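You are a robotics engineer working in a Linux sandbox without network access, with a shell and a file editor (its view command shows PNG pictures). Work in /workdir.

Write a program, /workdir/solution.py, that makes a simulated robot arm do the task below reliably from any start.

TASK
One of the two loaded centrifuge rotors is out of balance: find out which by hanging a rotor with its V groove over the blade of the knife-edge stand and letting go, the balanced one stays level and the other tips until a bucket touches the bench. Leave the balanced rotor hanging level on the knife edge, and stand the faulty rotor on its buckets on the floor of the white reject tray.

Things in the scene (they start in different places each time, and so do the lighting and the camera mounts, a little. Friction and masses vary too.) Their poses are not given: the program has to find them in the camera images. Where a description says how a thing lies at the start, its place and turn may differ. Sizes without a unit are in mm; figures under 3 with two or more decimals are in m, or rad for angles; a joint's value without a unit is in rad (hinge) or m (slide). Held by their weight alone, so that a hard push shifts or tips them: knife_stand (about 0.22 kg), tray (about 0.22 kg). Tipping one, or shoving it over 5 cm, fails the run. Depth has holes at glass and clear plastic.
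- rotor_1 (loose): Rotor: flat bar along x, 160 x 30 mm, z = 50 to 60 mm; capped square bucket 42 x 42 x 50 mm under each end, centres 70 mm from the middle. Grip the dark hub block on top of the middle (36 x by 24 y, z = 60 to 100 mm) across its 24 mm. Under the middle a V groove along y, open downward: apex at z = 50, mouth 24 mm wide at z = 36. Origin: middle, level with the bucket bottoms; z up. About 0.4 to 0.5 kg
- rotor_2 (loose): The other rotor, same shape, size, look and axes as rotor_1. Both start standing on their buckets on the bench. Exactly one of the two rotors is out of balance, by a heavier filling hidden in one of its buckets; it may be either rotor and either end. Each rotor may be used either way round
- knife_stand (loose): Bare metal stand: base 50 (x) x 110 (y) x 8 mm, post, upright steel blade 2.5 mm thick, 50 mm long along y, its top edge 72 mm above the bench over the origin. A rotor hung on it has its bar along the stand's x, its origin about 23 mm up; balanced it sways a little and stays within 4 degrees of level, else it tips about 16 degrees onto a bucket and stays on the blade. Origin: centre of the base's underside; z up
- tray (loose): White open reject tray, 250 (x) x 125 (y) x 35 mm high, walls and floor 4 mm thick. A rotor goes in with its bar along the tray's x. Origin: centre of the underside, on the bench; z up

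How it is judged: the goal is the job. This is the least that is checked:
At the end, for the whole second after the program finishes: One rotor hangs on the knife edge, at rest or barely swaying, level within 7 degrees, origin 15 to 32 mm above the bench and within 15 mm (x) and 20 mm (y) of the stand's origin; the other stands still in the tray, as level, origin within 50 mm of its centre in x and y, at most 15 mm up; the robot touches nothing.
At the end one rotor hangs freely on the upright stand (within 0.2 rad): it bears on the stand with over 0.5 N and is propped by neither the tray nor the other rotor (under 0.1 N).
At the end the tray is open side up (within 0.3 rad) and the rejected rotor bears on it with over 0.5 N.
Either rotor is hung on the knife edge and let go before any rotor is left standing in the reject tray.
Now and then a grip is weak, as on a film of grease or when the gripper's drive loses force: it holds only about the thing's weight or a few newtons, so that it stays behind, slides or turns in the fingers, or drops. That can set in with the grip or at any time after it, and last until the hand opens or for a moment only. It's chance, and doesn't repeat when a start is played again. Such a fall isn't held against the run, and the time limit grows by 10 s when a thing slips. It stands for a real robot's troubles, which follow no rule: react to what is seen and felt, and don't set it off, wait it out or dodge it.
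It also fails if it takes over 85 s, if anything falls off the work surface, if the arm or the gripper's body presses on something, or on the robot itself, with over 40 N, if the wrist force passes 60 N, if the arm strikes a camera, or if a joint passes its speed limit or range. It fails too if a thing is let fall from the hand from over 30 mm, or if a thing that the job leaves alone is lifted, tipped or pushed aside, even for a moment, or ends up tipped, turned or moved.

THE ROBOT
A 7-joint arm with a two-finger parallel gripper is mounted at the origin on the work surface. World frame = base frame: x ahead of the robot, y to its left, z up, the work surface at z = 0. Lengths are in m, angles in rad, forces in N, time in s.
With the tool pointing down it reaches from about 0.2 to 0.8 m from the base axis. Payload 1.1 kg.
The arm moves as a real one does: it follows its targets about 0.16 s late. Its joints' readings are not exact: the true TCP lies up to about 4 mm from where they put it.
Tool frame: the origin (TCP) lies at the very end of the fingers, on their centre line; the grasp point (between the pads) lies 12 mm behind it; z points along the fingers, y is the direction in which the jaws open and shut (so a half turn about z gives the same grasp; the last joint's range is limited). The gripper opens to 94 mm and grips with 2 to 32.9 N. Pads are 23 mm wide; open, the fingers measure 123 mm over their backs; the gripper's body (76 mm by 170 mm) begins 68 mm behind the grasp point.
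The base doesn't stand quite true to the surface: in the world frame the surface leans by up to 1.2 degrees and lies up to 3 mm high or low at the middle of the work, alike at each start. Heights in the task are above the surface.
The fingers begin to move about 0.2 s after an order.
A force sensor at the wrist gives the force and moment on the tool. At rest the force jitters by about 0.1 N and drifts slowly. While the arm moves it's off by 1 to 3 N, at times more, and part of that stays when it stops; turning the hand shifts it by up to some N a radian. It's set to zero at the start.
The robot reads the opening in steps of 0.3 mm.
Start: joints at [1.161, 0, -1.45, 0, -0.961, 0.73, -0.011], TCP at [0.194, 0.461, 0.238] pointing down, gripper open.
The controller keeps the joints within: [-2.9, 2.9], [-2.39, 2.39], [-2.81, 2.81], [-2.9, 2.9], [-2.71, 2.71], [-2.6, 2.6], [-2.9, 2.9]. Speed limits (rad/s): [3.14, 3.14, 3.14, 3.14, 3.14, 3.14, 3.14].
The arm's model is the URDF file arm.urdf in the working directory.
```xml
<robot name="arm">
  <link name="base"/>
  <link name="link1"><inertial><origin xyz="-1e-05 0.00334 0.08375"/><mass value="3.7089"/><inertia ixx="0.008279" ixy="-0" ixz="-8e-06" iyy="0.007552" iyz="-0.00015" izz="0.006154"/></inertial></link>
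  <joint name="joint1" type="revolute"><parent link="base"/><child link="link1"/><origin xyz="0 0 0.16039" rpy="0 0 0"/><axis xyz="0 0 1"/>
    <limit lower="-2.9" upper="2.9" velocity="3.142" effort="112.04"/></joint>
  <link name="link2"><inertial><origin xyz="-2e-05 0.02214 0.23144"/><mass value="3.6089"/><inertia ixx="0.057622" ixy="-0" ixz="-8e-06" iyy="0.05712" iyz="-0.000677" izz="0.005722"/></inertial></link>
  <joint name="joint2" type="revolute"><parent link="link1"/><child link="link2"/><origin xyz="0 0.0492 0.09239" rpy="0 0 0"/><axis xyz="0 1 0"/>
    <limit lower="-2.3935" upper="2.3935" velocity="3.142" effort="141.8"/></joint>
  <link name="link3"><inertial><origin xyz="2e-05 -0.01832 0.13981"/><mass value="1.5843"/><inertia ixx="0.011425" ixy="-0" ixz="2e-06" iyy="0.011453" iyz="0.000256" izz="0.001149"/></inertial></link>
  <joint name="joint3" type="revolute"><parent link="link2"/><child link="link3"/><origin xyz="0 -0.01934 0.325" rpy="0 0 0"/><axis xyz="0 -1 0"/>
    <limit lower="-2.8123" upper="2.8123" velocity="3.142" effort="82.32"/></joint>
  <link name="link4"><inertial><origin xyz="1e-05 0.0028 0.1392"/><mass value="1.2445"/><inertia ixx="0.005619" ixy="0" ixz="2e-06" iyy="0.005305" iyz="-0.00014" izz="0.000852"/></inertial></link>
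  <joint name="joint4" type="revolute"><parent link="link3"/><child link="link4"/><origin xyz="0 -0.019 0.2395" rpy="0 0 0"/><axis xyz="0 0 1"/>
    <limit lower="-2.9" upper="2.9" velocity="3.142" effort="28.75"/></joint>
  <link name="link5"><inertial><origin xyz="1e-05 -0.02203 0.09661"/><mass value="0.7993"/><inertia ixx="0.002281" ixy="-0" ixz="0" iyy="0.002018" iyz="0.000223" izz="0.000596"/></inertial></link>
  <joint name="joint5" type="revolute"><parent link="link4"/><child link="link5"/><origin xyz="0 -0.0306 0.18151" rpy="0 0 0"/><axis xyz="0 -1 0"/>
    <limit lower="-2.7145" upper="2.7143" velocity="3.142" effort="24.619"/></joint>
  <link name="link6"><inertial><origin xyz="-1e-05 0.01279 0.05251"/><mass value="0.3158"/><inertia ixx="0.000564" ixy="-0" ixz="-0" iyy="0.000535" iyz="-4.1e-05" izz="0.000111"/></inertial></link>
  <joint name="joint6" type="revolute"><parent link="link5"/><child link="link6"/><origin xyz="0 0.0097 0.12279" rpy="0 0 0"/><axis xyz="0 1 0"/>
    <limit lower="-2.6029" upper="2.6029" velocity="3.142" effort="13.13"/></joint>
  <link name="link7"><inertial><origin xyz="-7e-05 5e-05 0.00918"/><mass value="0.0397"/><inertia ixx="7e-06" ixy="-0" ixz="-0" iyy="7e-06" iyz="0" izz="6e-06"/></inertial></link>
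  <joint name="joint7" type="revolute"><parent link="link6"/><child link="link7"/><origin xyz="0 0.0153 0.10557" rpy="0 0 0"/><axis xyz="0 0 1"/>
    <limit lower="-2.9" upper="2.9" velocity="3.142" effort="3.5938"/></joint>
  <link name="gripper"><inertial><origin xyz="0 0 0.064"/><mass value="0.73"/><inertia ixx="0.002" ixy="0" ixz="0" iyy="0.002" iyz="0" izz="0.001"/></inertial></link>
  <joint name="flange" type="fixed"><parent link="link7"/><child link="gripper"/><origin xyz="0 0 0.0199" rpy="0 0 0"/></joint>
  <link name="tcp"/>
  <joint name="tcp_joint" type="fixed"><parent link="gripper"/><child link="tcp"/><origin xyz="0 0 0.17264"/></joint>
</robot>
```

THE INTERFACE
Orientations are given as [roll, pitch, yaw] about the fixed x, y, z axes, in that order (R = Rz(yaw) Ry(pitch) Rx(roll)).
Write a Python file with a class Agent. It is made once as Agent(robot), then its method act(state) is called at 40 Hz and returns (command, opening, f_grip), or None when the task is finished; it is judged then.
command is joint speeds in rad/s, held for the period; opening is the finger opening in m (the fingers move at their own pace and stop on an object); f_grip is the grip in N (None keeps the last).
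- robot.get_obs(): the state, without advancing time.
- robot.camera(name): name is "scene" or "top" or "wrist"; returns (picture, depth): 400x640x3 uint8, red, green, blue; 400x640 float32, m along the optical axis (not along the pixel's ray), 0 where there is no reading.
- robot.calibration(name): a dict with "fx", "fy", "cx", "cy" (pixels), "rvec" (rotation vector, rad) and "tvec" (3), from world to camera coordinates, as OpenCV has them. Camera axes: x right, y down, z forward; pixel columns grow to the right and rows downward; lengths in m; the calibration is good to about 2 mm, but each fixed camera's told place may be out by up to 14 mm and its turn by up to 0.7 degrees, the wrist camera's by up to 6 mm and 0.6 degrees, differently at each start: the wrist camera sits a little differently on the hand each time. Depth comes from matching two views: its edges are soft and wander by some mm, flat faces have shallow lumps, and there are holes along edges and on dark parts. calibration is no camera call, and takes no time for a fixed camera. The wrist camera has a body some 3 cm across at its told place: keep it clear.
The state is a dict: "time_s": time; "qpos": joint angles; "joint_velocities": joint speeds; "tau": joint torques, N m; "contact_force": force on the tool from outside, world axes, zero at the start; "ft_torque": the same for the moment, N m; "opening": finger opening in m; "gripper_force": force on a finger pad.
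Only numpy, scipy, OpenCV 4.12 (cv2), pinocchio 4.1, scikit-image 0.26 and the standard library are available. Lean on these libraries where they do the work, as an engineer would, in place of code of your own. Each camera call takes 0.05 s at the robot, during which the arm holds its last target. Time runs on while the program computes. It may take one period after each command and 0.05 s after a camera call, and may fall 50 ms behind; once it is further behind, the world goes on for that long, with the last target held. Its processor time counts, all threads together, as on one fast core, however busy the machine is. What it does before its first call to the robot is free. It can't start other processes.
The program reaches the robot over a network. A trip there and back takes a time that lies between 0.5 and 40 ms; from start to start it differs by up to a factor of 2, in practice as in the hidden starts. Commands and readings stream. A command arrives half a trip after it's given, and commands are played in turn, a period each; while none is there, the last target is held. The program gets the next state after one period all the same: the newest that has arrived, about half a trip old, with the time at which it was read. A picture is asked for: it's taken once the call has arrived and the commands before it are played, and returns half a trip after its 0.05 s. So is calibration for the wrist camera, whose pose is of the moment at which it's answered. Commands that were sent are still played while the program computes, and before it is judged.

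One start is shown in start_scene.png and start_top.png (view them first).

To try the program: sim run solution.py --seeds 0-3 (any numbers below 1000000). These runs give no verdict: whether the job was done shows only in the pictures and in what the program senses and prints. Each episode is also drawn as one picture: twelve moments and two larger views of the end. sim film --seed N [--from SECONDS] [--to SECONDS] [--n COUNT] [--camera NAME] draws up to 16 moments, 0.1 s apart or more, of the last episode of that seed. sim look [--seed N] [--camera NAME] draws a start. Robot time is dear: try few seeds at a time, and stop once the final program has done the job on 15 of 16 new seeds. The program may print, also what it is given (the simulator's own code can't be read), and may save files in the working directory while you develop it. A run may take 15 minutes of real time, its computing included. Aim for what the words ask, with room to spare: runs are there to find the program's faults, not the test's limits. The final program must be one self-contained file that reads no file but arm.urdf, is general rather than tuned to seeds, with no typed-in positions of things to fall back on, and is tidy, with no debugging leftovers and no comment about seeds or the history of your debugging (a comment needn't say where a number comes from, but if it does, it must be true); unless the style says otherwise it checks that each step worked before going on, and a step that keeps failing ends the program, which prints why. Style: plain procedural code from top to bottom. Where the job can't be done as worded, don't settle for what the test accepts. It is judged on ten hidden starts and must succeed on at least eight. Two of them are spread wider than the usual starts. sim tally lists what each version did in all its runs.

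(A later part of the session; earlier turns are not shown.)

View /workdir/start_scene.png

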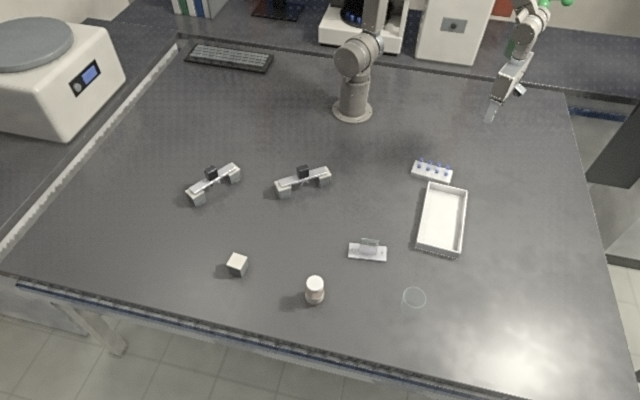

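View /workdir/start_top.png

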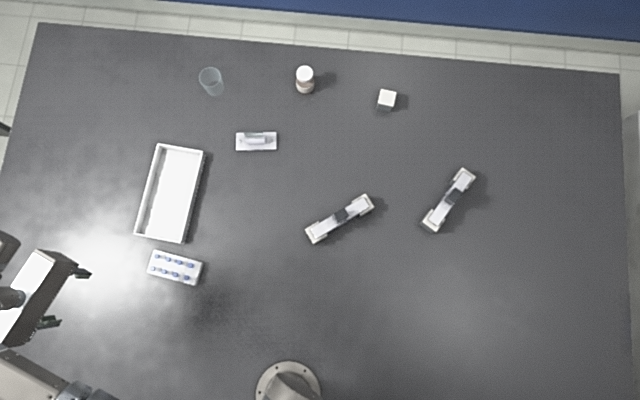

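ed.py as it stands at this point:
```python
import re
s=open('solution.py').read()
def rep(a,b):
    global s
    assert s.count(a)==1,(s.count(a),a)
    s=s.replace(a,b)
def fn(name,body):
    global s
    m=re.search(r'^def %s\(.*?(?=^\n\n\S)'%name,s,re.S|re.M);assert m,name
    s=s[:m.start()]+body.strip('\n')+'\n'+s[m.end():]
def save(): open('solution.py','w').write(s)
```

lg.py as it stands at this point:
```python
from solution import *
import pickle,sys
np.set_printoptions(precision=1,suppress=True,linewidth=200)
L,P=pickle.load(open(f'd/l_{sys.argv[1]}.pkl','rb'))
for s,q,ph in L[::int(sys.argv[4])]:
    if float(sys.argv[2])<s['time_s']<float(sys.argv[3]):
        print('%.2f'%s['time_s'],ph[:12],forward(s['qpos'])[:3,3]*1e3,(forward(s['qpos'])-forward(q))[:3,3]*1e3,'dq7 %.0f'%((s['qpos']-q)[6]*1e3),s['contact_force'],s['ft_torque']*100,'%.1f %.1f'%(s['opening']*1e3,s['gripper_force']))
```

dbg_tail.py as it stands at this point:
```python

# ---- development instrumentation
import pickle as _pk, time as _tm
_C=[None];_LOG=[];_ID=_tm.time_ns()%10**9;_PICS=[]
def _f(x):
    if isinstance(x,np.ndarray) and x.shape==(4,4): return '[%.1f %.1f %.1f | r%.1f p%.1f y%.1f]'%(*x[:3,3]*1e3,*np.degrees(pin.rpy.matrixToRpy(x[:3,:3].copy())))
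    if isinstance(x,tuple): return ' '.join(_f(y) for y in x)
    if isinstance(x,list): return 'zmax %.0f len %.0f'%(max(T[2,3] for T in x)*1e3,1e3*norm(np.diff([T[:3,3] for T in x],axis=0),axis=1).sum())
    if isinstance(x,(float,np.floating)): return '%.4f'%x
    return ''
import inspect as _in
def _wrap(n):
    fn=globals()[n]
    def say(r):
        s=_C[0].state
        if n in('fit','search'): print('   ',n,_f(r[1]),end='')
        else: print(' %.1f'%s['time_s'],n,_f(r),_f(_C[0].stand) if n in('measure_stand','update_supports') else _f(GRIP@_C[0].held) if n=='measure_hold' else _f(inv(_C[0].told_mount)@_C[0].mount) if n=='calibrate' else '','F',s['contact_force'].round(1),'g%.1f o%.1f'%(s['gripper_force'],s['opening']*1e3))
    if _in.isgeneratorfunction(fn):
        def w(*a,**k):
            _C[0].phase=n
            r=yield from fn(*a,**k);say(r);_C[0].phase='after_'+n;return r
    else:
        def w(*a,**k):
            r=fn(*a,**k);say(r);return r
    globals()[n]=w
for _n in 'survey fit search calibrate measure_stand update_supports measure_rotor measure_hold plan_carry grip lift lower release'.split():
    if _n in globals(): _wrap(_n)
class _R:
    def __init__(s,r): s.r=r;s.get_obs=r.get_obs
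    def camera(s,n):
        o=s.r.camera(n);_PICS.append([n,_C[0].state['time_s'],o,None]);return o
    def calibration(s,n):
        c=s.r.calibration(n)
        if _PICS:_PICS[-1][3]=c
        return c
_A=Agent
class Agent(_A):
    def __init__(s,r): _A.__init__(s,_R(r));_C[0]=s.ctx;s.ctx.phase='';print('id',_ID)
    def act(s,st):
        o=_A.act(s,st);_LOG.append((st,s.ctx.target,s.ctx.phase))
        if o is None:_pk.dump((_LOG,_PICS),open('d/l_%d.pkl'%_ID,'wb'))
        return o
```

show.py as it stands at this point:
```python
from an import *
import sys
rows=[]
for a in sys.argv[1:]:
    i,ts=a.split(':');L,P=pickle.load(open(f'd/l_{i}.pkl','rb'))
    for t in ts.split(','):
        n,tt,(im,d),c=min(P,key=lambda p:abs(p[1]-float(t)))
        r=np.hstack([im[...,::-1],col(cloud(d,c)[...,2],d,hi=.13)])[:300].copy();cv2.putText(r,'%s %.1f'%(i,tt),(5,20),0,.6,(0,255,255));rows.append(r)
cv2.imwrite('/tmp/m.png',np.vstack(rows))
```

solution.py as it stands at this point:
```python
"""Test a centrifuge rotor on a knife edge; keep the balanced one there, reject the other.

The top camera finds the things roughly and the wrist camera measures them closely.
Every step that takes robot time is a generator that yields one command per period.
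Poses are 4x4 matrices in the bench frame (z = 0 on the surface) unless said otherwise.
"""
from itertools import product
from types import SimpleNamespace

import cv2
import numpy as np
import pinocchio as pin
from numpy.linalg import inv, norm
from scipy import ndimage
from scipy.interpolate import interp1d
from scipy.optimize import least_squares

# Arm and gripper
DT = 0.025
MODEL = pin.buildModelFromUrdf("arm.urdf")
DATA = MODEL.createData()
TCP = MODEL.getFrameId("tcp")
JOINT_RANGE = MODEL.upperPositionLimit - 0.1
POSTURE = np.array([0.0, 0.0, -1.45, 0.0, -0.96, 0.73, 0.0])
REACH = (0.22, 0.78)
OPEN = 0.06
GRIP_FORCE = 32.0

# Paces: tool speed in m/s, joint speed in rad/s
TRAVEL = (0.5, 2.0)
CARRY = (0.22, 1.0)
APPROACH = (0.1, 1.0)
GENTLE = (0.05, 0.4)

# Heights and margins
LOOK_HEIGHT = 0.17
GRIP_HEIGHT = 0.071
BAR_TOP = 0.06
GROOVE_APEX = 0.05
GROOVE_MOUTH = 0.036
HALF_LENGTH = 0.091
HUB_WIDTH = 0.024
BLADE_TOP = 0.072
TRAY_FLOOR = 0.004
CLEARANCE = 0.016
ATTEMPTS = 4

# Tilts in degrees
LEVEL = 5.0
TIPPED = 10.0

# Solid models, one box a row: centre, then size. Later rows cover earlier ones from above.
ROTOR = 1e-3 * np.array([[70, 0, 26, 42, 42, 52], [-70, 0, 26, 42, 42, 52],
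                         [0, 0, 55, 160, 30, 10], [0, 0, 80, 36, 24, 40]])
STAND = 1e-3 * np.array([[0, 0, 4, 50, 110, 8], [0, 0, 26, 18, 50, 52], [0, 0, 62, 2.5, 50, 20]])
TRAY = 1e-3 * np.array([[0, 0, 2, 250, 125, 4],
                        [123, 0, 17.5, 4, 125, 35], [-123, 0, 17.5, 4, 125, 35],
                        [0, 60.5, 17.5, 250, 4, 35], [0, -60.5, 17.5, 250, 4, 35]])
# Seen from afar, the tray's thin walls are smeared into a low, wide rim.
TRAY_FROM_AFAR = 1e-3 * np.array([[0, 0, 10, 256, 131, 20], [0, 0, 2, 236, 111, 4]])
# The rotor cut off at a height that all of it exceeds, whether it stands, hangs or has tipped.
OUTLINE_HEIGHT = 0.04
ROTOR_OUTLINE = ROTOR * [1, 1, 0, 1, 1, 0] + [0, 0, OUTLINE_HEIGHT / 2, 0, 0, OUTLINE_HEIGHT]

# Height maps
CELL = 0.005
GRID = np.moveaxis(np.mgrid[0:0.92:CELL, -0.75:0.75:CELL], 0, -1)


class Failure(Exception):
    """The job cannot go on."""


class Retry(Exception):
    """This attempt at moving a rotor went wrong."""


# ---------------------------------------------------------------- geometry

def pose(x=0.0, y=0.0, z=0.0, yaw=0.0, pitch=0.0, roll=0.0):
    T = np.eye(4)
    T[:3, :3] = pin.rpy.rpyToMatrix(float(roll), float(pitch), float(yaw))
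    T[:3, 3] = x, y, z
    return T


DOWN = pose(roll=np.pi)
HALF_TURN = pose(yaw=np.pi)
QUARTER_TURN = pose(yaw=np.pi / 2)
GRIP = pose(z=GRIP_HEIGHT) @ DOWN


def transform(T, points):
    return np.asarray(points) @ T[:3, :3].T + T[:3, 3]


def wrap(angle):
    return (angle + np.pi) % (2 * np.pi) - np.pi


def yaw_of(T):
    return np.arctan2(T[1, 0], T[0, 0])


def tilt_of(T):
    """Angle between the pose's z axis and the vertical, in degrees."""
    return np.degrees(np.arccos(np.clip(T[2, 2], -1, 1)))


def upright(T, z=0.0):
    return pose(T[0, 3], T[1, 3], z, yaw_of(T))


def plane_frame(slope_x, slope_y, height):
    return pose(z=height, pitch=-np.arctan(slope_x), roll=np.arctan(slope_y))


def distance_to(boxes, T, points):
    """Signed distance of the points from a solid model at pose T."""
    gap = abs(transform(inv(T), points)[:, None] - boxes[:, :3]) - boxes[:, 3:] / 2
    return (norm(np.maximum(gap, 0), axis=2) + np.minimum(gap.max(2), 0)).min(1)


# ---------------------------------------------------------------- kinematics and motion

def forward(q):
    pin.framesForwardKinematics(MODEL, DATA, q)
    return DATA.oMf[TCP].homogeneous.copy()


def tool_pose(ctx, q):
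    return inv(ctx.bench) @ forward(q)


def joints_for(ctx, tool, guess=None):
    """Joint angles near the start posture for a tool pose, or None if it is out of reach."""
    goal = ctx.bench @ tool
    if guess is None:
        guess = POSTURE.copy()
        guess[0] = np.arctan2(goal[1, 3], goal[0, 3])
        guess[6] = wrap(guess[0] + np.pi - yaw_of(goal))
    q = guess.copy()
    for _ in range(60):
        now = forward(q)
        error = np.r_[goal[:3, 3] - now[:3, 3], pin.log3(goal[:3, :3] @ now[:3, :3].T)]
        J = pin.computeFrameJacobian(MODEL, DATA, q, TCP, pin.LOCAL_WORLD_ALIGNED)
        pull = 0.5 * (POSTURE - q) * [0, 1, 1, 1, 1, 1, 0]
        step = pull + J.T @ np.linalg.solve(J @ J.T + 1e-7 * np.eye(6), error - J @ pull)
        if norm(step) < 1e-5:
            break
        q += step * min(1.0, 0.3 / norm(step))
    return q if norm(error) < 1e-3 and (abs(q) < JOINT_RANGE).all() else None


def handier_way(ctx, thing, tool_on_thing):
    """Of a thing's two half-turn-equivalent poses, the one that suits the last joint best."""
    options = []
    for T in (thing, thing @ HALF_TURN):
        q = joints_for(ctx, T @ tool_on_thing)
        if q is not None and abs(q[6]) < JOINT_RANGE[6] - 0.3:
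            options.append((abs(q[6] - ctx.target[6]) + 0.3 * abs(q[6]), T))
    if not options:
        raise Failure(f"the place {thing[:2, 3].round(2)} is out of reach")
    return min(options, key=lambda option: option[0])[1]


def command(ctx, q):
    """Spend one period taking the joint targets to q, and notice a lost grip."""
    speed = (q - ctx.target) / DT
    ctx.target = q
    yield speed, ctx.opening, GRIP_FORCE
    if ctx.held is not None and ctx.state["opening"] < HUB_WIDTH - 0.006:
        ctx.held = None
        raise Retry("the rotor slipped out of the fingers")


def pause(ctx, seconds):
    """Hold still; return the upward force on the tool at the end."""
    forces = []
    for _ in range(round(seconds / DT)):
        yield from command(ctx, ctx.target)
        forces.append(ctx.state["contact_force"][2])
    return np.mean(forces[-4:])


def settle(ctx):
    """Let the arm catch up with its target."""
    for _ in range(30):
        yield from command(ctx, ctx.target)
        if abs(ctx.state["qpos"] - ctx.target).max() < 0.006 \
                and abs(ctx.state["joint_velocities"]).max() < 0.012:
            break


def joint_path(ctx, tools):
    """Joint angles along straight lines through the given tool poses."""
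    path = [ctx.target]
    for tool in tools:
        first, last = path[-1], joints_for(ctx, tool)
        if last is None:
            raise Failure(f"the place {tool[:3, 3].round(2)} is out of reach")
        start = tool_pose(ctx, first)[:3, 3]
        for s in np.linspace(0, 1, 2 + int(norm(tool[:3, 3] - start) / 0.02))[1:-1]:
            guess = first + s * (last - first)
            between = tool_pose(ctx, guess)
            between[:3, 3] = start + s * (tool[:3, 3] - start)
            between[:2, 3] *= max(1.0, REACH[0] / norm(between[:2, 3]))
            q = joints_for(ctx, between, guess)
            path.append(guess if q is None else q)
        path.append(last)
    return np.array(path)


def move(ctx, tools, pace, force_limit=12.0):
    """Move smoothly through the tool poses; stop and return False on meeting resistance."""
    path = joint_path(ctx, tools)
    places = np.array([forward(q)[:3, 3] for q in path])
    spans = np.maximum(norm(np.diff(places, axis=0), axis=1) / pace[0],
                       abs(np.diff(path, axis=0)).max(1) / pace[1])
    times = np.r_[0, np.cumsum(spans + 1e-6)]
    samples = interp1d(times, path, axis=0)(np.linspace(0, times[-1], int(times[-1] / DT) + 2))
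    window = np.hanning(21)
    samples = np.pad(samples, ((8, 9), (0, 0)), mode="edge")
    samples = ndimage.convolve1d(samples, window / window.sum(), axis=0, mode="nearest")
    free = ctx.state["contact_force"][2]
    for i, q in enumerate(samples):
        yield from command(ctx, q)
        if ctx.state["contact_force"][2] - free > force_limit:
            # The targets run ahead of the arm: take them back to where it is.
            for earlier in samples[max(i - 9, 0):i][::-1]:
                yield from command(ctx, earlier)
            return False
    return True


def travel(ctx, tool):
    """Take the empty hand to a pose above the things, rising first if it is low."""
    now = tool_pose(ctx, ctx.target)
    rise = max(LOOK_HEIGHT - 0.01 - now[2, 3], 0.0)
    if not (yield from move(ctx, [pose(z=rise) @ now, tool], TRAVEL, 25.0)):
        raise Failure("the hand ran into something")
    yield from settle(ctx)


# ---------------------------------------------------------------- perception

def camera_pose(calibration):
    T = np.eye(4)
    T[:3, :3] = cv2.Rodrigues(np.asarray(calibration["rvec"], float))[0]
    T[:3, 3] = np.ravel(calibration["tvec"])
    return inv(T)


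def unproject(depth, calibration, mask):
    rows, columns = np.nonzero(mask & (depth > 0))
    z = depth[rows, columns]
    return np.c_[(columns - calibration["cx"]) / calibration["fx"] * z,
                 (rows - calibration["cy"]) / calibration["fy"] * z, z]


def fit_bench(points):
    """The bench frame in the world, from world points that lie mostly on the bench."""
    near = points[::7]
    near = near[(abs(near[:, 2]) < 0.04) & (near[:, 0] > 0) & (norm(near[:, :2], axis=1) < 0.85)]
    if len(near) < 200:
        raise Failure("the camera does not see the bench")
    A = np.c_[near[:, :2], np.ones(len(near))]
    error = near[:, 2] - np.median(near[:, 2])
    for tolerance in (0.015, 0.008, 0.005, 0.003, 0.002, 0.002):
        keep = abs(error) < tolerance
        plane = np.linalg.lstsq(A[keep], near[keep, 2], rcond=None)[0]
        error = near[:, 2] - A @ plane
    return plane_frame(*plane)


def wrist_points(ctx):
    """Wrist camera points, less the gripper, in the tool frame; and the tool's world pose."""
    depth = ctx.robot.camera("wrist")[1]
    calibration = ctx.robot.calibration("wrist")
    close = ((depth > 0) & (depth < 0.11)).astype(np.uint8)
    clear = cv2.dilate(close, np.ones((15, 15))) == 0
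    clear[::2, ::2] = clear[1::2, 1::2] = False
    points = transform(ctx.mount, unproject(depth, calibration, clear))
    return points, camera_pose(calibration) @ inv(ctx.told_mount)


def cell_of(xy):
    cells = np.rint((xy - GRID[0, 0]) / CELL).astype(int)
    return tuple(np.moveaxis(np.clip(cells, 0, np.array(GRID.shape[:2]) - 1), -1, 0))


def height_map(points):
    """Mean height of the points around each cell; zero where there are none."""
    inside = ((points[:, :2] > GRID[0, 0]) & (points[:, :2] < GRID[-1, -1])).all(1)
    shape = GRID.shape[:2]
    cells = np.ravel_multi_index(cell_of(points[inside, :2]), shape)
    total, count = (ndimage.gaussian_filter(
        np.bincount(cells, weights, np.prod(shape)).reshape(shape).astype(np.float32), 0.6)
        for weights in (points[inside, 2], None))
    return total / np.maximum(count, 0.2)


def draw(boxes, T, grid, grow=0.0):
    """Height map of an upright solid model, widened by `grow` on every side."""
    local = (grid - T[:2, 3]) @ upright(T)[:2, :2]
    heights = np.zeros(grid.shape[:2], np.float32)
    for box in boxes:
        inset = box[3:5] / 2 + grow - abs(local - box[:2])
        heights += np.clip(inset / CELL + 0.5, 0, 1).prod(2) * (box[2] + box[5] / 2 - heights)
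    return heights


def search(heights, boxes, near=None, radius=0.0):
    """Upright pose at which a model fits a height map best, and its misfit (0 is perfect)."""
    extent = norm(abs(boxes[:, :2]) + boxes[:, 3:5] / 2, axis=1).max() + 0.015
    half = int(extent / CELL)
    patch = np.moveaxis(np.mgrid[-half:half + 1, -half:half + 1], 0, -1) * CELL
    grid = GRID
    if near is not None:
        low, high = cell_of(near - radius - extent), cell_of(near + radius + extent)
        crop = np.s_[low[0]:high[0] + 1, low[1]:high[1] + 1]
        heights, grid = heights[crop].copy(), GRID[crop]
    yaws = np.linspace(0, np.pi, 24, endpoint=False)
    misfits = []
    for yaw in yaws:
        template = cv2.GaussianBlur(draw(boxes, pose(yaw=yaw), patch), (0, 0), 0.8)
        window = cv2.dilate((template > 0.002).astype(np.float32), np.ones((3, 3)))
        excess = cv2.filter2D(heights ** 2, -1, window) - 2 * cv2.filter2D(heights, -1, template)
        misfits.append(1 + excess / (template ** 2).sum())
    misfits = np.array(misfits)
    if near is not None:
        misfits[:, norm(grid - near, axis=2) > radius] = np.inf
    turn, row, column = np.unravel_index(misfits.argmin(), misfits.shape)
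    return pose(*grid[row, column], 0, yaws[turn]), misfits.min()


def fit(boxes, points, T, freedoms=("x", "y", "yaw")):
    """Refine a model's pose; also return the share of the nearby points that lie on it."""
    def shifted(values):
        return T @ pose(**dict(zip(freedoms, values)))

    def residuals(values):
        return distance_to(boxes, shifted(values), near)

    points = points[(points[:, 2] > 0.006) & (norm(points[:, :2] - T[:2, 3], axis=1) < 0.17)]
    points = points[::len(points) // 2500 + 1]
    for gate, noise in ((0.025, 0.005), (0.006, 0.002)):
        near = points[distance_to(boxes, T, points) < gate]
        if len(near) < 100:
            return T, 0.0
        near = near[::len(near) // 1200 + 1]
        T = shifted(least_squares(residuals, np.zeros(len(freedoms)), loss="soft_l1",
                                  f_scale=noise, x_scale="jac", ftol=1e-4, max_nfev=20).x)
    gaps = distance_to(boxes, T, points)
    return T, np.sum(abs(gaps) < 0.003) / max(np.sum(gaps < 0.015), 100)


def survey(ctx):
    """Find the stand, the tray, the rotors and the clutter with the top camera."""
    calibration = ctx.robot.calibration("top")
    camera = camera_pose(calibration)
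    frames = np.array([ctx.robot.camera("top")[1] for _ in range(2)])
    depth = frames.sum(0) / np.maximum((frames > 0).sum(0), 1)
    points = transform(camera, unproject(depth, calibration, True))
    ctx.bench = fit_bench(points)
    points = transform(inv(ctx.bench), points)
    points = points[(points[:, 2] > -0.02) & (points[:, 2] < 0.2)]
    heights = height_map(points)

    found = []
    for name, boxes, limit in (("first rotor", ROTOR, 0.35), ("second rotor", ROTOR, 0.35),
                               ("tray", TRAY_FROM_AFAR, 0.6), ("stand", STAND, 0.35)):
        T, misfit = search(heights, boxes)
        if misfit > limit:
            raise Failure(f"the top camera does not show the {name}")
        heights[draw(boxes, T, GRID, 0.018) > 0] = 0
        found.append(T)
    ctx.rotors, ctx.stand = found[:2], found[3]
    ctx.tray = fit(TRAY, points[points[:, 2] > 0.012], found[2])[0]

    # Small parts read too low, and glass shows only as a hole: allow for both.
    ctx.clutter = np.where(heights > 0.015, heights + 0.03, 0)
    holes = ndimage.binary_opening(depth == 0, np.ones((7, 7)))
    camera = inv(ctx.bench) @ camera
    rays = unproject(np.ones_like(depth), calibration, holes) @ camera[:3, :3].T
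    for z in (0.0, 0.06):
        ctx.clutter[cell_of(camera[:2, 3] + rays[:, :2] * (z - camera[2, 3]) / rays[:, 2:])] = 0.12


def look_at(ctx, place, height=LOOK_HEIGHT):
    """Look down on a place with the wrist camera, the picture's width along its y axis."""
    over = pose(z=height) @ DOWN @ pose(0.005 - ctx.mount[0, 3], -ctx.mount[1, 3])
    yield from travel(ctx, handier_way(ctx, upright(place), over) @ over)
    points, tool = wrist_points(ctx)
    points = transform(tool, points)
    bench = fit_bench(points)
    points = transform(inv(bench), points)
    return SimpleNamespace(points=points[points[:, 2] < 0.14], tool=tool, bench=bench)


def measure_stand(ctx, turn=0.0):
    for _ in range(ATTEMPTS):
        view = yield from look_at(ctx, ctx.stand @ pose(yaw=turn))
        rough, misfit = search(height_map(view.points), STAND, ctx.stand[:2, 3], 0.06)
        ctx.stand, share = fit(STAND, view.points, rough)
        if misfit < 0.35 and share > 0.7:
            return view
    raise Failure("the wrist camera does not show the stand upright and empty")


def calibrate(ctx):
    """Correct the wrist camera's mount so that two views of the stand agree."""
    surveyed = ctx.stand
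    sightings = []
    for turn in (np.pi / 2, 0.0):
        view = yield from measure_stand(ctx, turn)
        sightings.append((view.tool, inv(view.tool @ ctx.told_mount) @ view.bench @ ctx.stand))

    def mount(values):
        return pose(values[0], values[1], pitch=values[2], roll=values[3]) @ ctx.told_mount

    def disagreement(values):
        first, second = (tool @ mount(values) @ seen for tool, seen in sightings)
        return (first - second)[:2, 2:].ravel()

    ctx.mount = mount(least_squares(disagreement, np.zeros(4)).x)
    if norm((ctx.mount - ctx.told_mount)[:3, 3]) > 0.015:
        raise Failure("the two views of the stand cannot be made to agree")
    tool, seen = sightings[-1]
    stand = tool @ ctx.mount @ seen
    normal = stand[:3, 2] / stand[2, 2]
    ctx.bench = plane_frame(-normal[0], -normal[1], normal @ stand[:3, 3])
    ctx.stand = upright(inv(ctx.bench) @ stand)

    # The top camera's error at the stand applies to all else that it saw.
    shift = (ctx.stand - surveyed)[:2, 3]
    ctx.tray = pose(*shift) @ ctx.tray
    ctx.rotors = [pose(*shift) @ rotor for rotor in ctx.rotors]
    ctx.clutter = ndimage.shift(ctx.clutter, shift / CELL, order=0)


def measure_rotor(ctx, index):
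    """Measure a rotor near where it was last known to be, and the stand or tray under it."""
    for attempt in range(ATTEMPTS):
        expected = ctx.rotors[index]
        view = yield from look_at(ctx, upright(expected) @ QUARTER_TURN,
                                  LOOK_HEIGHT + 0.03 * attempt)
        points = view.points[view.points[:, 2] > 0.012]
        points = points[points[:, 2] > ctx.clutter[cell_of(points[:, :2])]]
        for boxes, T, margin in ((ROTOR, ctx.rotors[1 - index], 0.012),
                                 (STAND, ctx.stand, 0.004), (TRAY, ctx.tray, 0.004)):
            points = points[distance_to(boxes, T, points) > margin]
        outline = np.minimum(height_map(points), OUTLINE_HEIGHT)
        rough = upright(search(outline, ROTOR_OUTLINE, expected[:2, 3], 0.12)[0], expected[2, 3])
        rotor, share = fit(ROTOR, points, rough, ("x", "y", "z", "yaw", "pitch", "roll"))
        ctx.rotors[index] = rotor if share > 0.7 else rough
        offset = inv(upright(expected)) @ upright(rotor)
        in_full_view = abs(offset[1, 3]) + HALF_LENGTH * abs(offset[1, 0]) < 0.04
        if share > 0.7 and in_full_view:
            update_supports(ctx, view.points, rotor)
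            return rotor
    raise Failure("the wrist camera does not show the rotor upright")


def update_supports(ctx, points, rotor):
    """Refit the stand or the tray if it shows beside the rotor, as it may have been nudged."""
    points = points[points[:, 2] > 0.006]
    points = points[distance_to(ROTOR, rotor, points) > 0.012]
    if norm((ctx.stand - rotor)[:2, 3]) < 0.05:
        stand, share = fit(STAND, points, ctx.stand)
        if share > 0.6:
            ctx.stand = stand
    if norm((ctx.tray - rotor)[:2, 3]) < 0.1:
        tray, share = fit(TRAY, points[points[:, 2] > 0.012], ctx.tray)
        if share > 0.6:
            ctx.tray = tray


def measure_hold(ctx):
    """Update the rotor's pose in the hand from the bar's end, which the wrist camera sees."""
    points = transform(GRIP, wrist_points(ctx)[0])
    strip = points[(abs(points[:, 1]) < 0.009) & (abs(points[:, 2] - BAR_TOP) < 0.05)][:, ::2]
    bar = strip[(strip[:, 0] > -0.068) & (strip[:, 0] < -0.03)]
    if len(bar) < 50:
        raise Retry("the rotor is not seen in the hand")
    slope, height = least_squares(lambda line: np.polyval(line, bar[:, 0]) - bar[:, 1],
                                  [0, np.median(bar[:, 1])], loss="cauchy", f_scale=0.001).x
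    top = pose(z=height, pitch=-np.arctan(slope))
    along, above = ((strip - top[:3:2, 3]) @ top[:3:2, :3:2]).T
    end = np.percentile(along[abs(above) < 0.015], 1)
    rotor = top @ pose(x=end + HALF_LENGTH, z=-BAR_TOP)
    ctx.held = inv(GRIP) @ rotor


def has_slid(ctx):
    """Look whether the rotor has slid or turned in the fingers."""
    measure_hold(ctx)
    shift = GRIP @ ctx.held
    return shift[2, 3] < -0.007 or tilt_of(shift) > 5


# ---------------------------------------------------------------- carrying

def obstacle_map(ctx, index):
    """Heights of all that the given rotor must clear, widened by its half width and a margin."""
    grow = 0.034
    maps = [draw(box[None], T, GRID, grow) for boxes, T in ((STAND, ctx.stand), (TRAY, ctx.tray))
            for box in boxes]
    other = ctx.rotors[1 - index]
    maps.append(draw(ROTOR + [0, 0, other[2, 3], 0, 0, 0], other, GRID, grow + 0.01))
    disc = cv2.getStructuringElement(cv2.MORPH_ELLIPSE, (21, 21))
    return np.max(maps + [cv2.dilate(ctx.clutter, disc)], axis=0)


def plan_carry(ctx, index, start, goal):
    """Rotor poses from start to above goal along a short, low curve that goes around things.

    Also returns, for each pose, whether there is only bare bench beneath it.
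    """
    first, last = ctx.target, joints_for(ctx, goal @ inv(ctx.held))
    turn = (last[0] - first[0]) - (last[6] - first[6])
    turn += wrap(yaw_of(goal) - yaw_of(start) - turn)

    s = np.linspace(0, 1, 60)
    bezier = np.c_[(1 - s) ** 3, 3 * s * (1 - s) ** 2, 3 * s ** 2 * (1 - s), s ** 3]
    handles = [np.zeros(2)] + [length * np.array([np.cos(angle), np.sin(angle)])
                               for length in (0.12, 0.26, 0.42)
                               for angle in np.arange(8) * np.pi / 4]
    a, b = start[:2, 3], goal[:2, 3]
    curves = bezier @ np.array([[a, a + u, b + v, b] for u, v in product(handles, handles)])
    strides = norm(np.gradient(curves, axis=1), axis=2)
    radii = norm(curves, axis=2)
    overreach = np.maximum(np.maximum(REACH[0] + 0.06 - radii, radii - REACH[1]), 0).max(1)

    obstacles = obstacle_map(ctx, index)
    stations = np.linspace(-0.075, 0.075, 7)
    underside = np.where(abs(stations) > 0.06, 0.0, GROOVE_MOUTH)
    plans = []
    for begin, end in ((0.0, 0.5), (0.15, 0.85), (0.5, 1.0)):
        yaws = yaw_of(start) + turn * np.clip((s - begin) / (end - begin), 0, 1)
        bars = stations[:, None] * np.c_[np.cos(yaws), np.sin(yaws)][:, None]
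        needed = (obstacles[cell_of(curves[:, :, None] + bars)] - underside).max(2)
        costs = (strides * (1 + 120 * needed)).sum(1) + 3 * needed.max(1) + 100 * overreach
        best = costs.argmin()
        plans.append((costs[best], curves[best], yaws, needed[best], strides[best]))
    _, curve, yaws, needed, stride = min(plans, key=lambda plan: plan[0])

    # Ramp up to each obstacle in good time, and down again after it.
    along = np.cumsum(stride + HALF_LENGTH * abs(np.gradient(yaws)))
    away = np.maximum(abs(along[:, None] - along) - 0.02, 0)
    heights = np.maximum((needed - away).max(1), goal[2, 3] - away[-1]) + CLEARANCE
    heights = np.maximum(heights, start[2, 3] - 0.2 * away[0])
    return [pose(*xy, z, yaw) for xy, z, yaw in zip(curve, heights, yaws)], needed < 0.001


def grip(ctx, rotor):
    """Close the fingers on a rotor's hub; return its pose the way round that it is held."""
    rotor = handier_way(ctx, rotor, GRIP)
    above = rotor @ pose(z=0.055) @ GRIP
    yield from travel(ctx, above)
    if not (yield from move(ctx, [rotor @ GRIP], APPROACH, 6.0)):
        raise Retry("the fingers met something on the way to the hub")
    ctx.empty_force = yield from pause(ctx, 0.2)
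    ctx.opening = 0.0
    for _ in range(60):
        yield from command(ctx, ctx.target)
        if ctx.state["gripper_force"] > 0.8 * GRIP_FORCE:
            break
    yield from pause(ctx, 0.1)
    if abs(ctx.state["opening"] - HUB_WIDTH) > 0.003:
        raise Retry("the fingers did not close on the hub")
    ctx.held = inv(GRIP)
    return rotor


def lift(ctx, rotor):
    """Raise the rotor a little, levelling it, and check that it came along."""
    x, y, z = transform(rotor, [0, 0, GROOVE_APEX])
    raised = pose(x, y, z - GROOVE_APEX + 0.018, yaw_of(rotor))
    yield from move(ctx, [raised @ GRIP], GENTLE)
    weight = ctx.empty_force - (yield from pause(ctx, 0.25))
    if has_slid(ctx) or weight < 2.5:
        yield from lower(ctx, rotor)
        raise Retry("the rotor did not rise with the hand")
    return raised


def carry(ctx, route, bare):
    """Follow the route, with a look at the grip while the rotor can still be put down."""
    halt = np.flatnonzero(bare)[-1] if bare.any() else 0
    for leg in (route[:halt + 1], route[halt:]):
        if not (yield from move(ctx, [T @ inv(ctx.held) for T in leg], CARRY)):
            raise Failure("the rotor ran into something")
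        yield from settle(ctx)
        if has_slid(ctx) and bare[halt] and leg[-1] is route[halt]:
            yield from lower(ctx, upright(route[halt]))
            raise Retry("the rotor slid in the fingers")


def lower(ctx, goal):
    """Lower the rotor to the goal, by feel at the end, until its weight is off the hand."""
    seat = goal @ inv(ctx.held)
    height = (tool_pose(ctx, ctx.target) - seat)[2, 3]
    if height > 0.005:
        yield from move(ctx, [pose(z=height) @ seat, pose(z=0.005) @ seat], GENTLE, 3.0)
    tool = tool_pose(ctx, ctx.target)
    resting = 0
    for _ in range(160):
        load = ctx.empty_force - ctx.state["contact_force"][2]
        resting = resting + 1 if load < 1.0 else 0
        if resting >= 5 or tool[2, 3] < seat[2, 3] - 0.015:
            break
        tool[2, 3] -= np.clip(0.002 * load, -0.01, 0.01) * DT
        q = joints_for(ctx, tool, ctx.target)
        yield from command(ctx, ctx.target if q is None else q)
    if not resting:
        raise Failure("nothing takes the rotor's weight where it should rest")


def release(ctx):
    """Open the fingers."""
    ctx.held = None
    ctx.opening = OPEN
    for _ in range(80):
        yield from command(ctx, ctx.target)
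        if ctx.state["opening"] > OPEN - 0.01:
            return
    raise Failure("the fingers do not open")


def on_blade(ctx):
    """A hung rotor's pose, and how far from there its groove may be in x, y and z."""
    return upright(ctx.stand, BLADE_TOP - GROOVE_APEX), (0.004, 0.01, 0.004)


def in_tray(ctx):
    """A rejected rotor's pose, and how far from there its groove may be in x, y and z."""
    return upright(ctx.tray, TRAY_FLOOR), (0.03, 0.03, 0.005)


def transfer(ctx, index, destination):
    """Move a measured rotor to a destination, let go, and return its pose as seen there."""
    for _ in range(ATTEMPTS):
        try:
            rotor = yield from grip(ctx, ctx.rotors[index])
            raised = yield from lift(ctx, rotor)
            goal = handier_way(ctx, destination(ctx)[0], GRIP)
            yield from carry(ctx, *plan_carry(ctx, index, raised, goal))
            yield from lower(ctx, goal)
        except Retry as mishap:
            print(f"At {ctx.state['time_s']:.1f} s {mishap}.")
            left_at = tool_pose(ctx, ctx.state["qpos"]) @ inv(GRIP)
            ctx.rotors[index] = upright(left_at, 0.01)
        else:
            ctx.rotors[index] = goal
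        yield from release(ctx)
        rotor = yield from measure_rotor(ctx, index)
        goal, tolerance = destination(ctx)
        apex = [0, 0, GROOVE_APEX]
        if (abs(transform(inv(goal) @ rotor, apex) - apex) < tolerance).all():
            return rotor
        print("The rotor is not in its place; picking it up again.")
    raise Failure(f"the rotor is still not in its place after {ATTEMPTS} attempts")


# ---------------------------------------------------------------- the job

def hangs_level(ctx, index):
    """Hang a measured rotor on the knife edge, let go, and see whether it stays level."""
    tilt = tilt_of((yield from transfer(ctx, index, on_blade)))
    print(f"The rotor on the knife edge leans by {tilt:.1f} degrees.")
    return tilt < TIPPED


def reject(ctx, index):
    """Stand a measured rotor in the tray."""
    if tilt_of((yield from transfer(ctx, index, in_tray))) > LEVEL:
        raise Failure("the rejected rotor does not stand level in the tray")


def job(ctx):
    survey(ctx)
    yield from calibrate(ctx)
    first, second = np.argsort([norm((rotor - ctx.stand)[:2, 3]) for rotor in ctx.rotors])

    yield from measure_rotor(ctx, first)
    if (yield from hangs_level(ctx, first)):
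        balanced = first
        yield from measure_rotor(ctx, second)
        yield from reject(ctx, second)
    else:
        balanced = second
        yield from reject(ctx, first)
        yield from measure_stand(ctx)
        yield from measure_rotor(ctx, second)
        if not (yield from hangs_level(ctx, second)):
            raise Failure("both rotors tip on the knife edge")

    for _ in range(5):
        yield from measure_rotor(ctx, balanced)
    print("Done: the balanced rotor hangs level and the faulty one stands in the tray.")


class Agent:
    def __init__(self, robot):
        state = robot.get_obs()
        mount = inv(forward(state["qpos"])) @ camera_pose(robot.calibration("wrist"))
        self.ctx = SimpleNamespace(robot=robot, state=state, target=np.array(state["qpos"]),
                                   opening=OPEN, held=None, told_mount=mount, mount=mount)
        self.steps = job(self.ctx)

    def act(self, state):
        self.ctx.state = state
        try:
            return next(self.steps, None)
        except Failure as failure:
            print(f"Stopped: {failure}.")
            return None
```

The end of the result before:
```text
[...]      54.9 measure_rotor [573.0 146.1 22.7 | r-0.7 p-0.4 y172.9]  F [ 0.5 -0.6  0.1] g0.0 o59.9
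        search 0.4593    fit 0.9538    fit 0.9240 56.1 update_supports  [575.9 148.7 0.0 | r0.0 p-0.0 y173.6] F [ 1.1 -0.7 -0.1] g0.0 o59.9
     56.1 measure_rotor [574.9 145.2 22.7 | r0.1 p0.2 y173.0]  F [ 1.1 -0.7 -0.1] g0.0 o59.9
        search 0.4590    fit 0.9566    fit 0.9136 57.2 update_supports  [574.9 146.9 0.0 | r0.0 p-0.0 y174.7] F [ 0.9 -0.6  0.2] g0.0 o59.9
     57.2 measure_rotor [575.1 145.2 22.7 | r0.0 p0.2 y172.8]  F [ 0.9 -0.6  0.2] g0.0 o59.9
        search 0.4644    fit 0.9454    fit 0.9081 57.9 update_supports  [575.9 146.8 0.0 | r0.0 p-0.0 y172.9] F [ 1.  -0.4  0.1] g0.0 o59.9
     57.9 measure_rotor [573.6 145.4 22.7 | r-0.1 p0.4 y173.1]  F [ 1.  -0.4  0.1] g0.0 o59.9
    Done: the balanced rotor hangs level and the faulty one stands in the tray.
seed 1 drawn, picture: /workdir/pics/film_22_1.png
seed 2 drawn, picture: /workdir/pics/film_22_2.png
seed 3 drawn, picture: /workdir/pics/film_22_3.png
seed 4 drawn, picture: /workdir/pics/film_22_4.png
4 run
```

```bash
cd /workdir; cat > e2.py <<'E'
from ed import *
fn('measure_rotor','''
def find_rotor(ctx, index, points):
    """A rotor's pose in a view, and the share of the nearby points that bear it out."""
    expected = ctx.rotors[index]
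    ours = points[:, 2] > np.maximum(ctx.clutter[cell_of(points[:, :2])], 0.012)
    for boxes, T, margin in ((ROTOR, ctx.rotors[1 - index], 0.012),
                             (STAND, ctx.stand, 0.004), (TRAY, ctx.tray, 0.008)):
        ours[ours] = distance_to(boxes, T, points[ours]) > margin
    outline = height_map(np.c_[points[:, :2], np.minimum(points[:, 2], OUTLINE_HEIGHT) * ours])
    rough = search(outline, ROTOR_OUTLINE, expected[:2, 3], 0.12)[0]

    local = transform(inv(rough), points[ours])
    arms = [local[(abs(local[:, 0] - x) < 0.015) & (abs(local[:, 1]) < 0.012), 2]
            for x in (-0.055, 0.055)]
    if min(map(len, arms)) < 10:
        return rough, 0.0
    left, right = map(np.median, arms)
    bar = pose(z=(left + right) / 2, pitch=np.arctan((left - right) / 0.11))
    return fit(ROTOR, points[ours], rough @ bar @ pose(z=-BAR_TOP), ALL_FREEDOMS)


def measure_rotor(ctx, index):
    """Measure a rotor near where it was last known to be, and the stand or tray under it."""
    for attempt in range(ATTEMPTS):
        place = upright(ctx.rotors[index])
        view = yield from look_at(ctx, place @ QUARTER_TURN, LOOK_HEIGHT + 0.02 * attempt)
        rotor, share = find_rotor(ctx, index, view.points)
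        ctx.rotors[index] = rotor
        offset = inv(place) @ upright(rotor)
        in_full_view = abs(offset[1, 3]) + HALF_LENGTH * abs(offset[1, 0]) < 0.04
        if share > 0.85 and in_full_view:
            update_supports(ctx, view.points, rotor)
            return rotor
    raise Failure("the wrist camera does not show the rotor upright")
''')
rep('\n# Height maps','ALL_FREEDOMS = ("x", "y", "z", "yaw", "pitch", "roll")\n\n# Height maps')
rep('((0.025, 0.005), (0.006, 0.002))','((0.025, 0.008), (0.012, 0.004), (0.006, 0.002))')
fn('lift','''
def lift(ctx, rotor):
    """Raise the rotor a little, check that it came along, and level it."""
    raised = pose(z=0.018) @ rotor
    yield from move(ctx, [raised @ GRIP], GENTLE)
    weight = ctx.empty_force - (yield from pause(ctx, 0.25))
    if has_slid(ctx) or weight < 2.5:
        yield from lower(ctx, rotor)
        raise Retry("the rotor slid or turned in the fingers as it was lifted")
    apex = pose(z=GROOVE_APEX)
    level = pose(*(raised @ apex)[:3, 3], yaw_of(rotor)) @ inv(apex)
    if tilt_of(rotor) > LEVEL:
        yield from move(ctx, [level @ GRIP], GENTLE)
    return level
''')
rep('''    return upright(ctx.stand, BLADE_TOP - GROOVE_APEX), (0.004, 0.01, 0.004)''','''    return upright(ctx.stand, HANG_HEIGHT), (0.007, 0.01, 0.002)''')
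rep('BLADE_TOP = 0.072','HANG_HEIGHT = 0.023')
rep('upright(left_at, 0.01)','upright(left_at)')
rep('''    for _ in range(5):
        yield from measure_rotor(ctx, balanced)
''','''    yield from confirm_at_rest(ctx, balanced)
''')
rep('''def job(ctx):''','''def confirm_at_rest(ctx, index):
    """Watch the hanging rotor until it is level and has all but stopped swaying."""
    leans = []
    for _ in range(12):
        rotor = yield from measure_rotor(ctx, index)
        if not is_at(rotor, *on_blade(ctx)):
            raise Failure("the balanced rotor is no longer seated on the knife edge")
        leans.append(np.degrees(np.arcsin(rotor[:3, 2] @ ctx.stand[:3, 0])))
        if len(leans) >= 3 and np.ptp(leans[-3:]) < 2.0 and tilt_of(rotor) < LEVEL:
            return
    raise Failure("the balanced rotor does not come to rest level")


def job(ctx):''')
rep('''        goal, tolerance = destination(ctx)
        apex = [0, 0, GROOVE_APEX]
        if (abs(transform(inv(goal) @ rotor, apex) - apex) < tolerance).all():
''','''        if is_at(rotor, *destination(ctx)):
''')
rep('''def transfer(''','''def is_at(rotor, goal, tolerance):
    apex = [0, 0, GROOVE_APEX]
    return (abs(transform(inv(goal) @ rotor, apex) - apex) < tolerance).all()


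def transfer(''')
save()
E
python3 e2.py
python3 - <<'E'
s=open('dbg_tail.py').read()
s=s.replace("state['time_s'],o,None]","state['time_s'],(cv2.imencode('.jpg',o[0])[1],(o[1]*2e4).clip(0,65535).astype(np.uint16)),None]")
open('dbg_tail.py','w').write(s)
s=open('show.py').read()
s=s.replace("        r=np.h","        if d.dtype==np.uint16: im=cv2.imdecode(im,1);d=d/2e4\n        r=np.h")
open('show.py','w').write(s)
E
cat > off.py <<'E'
from solution import *
import pickle,sys,time
np.set_printoptions(precision=1,suppress=True,linewidth=200)
for i,st in (('782672308',(.4437,.305,0,.2)),('759077183',(.54,.046,0,-.18)),('759076203',(.572,.145,0,-.15))):
  L,P=pickle.load(open(f'd/l_{i}.pkl','rb'))
  for n,t,(im,d),c in P[4:]:
    C=camera_pose(c)
    if C[2,3]<.31:continue
    p=transform(C,unproject(d,c,d>.11))[::2];p=transform(inv(fit_bench(p)),p);p=p[p[:,2]<.14]
    ctx=SimpleNamespace(rotors=[upright(C),pose()],stand=pose(*st),tray=pose(),clutter=np.zeros(GRID.shape[:2]))
    t0=time.time();T,sh=find_rotor(ctx,0,p);print(t,T[:3,3]*1e3,np.degrees(pin.rpy.matrixToRpy(T[:3,:3].copy())),'%.2f %.2f'%(sh,time.time()-t0))
E
python3 off.py; python3 lg.py 782672308 9.7 13.2 3
```

```text
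6.2083 [590.2 -73.7  -0.1] [-0.   0.  15.4] 0.95 0.13
14.9167 [593.4 -74.5  -0. ] [ 0.4  0.1 15.4] 0.96 0.13
15.975 [594.2 -76.2  -0.2] [-0.6 -0.  15.5] 0.95 0.12
17.1083 [593.3 -75.5  -0.2] [-0.1 -0.1 15.4] 0.95 0.12
18.0333 [592.2 -75.2  -0.2] [ 0.2 -0.1 15.4] 0.94 0.12
6.35 [ 412.9 -241.1    0.3] [ 0.1  0.1 21.9] 0.95 0.12
18.2417 [552.6  39.6  25.1] [ -0.3  15.9 169.8] 0.98 0.13
25.2583 [553.3  38.9  25.1] [ -0.5  15.9 169.5] 0.96 0.12
32.2417 [554.4  40.1  25.1] [ -1.   15.7 170. ] 0.96 0.14
39.2083 [552.2  49.1  24.9] [  0.3  15.9 169.2] 0.96 0.11
46.15 [556.5  38.5  25.1] [ -0.2  15.9 169.3] 0.96 0.12
53.1083 [554.1  49.   25. ] [  0.   15.9 169. ] 0.96 0.12
60.05 [558.3  38.7  25.1] [ -0.4  15.9 168.9] 0.96 0.14
6.1917 [485.7 -95.   -0.4] [-0.8  0.1 42.6] 0.96 0.12
18.5167 [558.6 147.   24.3] [ -0.5 -15.9 171.4] 0.96 0.14
25.4 [558.4 149.2  24.3] [  0.1 -15.8 171.6] 0.97 0.11
37.4917 [455.  317.1   3.6] [ -0.5  -0.1 172.9] 0.95 0.12
39.175 [479.5 284.9 -17. ] [40.2 -8.3  2.9] 0.53 0.12
40.8167 [ 560.2 -253.4   -0.3] [-0.2  0.1 44.6] 0.96 0.12
53.2583 [573.  144.9  22.7] [ -0.4  -0.5 172.9] 0.96 0.13
54.2833 [573.6 145.3  22.8] [ -0.2  -0.  173.3] 0.96 0.13
54.9417 [572.2 145.   22.7] [ -0.3  -0.6 172.7] 0.96 0.13
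56.0917 [573.5 145.   22.7] [  0.    0.1 172.9] 0.95 0.14
57.2 [573.3 144.9  22.7] [  0.2   0.3 172.8] 0.96 0.14
57.9333 [574.  145.2  22.7] [ -0.5   0.4 173. ] 0.96 0.15
9.72 grip [586.9 -80.7  71.5] [ 0.9 -1.   0.9] dq7 0 [-3.2  0.3  0.7] [-2.4 -0.1  0.6] 23.8 31.7
9.79 lift [586.9 -80.8  71.6] [ 0.9 -1.1  0.9] dq7 0 [-3.3 -0.3  0.3] [-1.9 -0.6  0.6] 23.8 31.7
9.87 lift [586.8 -80.7  71.5] [ 0.8 -1.   0.6] dq7 0 [-3.7 -3.9  2.4] [-56.4   6.3  -3.9] 23.8 32.0
9.94 lift [586.8 -80.7  71.5] [ 0.8 -1.  -0.4] dq7 -0 [-3.9 -0.7 -0.3] [-20.1   0.8  -0.5] 23.8 32.0
10.02 lift [586.8 -80.7  71.5] [ 0.8 -1.  -2.3] dq7 -0 [-3.8 -0.7 -0.5] [-16.   -0.2  -0.3] 23.8 32.0
10.09 lift [586.8 -80.8  71.5] [ 0.7 -1.  -5.3] dq7 -0 [-3.6 -0.7 -0.2] [-15.8   0.1  -0.6] 23.8 32.0
10.17 lift [586.7 -80.7  71.5] [ 0.6 -0.9 -8.7] dq7 -1 [-2.6 -0.7 -0.7] [-15.1 -22.7   3. ] 23.8 32.0
10.24 lift [585.5 -80.5  71.5] [ -0.6  -0.7 -12. ] dq7 -1 [-2.5 -0.8 -0.3] [-15.3 -23.1   2.9] 23.8 32.0
10.32 lift [583.3 -80.2  71.9] [ -2.8  -0.3 -14.3] dq7 -1 [-3.2 -0.7 -5.4] [2.1 0.9 0.5] 23.8 32.0
10.39 lift [581.7 -79.9  74.6] [ -4.3  -0.1 -13.2] dq7 -1 [-4.2 -0.5 -5.7] [2.2 7.5 1.6] 23.8 32.0
10.47 lift [583.4 -80.2  79.6] [-2.6 -0.3 -8.9] dq7 -1 [-3.4 -0.6 -5. ] [-2.3 -0.3  0.8] 23.8 32.0
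10.54 lift [585.3 -80.5  84.2] [-0.8 -0.6 -4.4] dq7 -1 [-3.6 -0.8 -5.2] [-1.9 -4.5  0.6] 23.8 32.0
10.62 lift [586.2 -80.6  87.1] [ 0.1 -0.7 -1.5] dq7 -1 [-2.8 -0.4 -5.1] [-0.5 -4.8  1. ] 23.8 32.0
10.69 lift [586.4 -80.6  88.3] [ 0.4 -0.8 -0.3] dq7 -1 [-3.2 -0.7 -5.2] [ 0.2 -6.1  0.9] 23.8 32.0
10.77 lift [586.2 -80.6  88.6] [ 0.2 -0.7  0. ] dq7 -1 [-3.4 -0.8 -5.3] [-0.5  2.2  1.1] 23.8 32.0
10.84 lower [586.1 -80.6  88.7] [ 0.1 -0.7  0.1] dq7 -1 [-3.5 -0.8 -5.3] [-1.3  2.1  1.4] 23.8 32.0
10.97 lower [586.4 -80.6  89. ] [ 0.3 -0.7  0.4] dq7 -1 [-3.4 -0.6 -5.2] [-1.5  1.3  1.1] 23.8 32.0
11.04 lower [586.5 -80.6  89.2] [ 0.5 -0.8  0.6] dq7 -2 [-3.5 -0.8 -5.4] [-0.5  2.   1.1] 23.8 32.0
11.12 lower [586.6 -80.1  89.8] [ 0.8 -0.2  1.4] dq7 -5 [-3.5 -0.8 -5.6] [-3.6  2.5  1.6] 23.8 32.0
11.19 lower [586.9 -79.1  92.1] [1.4 0.9 3.7] dq7 -9 [-4.1 -0.5 -4.9] [-2.5  5.2  2. ] 23.8 32.0
11.27 lower [587.8 -78.3  94.5] [2.7 1.9 6.3] dq7 -13 [-3.4 -0.4 -4.8] [ 5.6 -3.9  1.9] 23.8 32.0
11.34 lower [587.9 -79.   94.5] [3.3 1.3 6.4] dq7 -16 [-3.4 -0.2 -4.7] [-0.2 -7.2  0.5] 23.8 32.0
11.42 lower [587.  -79.5  93.1] [2.8 0.9 5.5] dq7 -16 [-3.2 -0.6 -5.3] [-0.8 -6.2  1.4] 23.8 32.0
11.49 lower [586.5 -79.5  92. ] [2.6 1.  5.8] dq7 -13 [-3.1 -0.7 -5.1] [  2.7 -10.6   0.6] 23.8 32.0
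11.57 lower [586.5 -79.5  91.1] [2.8 1.  7.1] dq7 -10 [-3.1 -0.5 -5. ] [  4.  -16.4   0.3] 23.8 32.0
11.64 lower [586.4 -79.7  89.4] [2.7 0.8 7.5] dq7 -6 [-3.  -0.8 -4.4] [  3.3 -18.7   0.9] 23.8 32.0
11.72 lower [585.9 -79.9  86.8] [2.2 0.6 6.1] dq7 -3 [-3.  -1.  -4.6] [  4.3 -19.5   1.3] 23.8 32.0
11.79 lower [585.  -79.9  84.1] [1.4 0.5 3.9] dq7 -1 [-3.  -0.4 -5. ] [  5.1 -21.    0.9] 23.8 32.0
11.87 lower [584.4 -80.   82.5] [0.8 0.4 2.4] dq7 -1 [-3.5 -0.6 -3.9] [  3.7 -12.8   1.9] 23.8 32.0
11.94 lower [584.3 -80.2  81.9] [0.6 0.2 2.4] dq7 -0 [-2.8 -0.7 -3.6] [  3.8 -17.9   1.5] 23.8 32.0
12.02 lower [584.2 -80.3  81.7] [0.5 0.1 2.8] dq7 -0 [-2.5 -0.6 -3.5] [  3.5 -19.2   0.4] 23.8 32.0
12.09 lower [584.1 -80.4  81.4] [0.5 0.  3.1] dq7 -0 [-2.5 -0.7 -3.5] [  2.8 -18.4   1.3] 23.8 32.0
12.17 lower [584.  -80.4  81. ] [0.3 0.  3.2] dq7 -0 [-2.8 -0.6 -3.8] [  2.8 -18.5   1.1] 23.8 32.0
12.24 lower [583.9 -80.4  80.5] [ 0.2 -0.   3.3] dq7 0 [-2.8 -0.5 -3.3] [  2.8 -17.9   1.6] 23.8 32.0
12.32 lower [583.7 -80.4  80.1] [ 0.1 -0.   3.4] dq7 -0 [-2.8 -0.5 -3.5] [  2.5 -17.9   2.1] 23.8 32.0
12.39 lower [584.1 -80.4  79.6] [ 0.4 -0.   3.6] dq7 -0 [-2.6 -0.6 -3.7] [  6.2 -17.2  -0.2] 23.8 32.0
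12.47 lower [584.6 -80.5  79.2] [ 0.9 -0.1  3.7] dq7 -0 [-3.2 -0.3 -3.4] [  6.8 -12.1  -0.9] 23.8 32.0
12.54 lower [585.3 -80.6  78.9] [ 1.6 -0.2  3.9] dq7 -0 [-3.3 -0.3 -3.6] [  5.9 -12.7  -0.8] 23.8 32.0
12.62 lower [585.7 -80.6  78.7] [ 2.  -0.2  4. ] dq7 -0 [-3.4 -0.1 -0.6] [ 3.7  1.5 -1.8] 23.8 32.0
12.69 lower [585.9 -80.7  78.6] [ 2.2 -0.3  3.9] dq7 0 [-4.1  0.2  1.3] [ 2.8 12.5 -1.7] 23.8 32.0
12.77 release [585.9 -80.6  78.6] [ 2.2 -0.2  3.9] dq7 0 [-4.9  0.7  6.6] [17.1 35.3 -4.8] 23.8 32.0
12.84 release [586.1 -80.6  78.3] [ 2.4 -0.2  3.6] dq7 0 [-3.9  1.4  6.2] [26.7 25.2 -5.9] 23.8 32.0
12.92 release [586.1 -80.6  78.2] [ 2.5 -0.2  3.5] dq7 0 [-4.1  1.5  6.6] [31.2 23.5 -6.2] 23.8 32.0
12.99 release [586.2 -80.7  77.4] [ 2.6 -0.3  2.7] dq7 0 [-2.7 -0.6  0.7] [ 1.7 -7.3  1. ] 32.2 0.0
13.07 release [585.6 -80.6  76.8] [ 1.9 -0.2  2.1] dq7 0 [-3.  -0.6  0.5] [ 1.8 -5.3  0.5] 45.9 0.0
13.14 measure_roto [585.3 -80.6  76.5] [ 1.6 -0.2  1.2] dq7 0 [-3.  -0.4  0.7] [ 2.9 -6.1  0.6] 56.9 0.0
```

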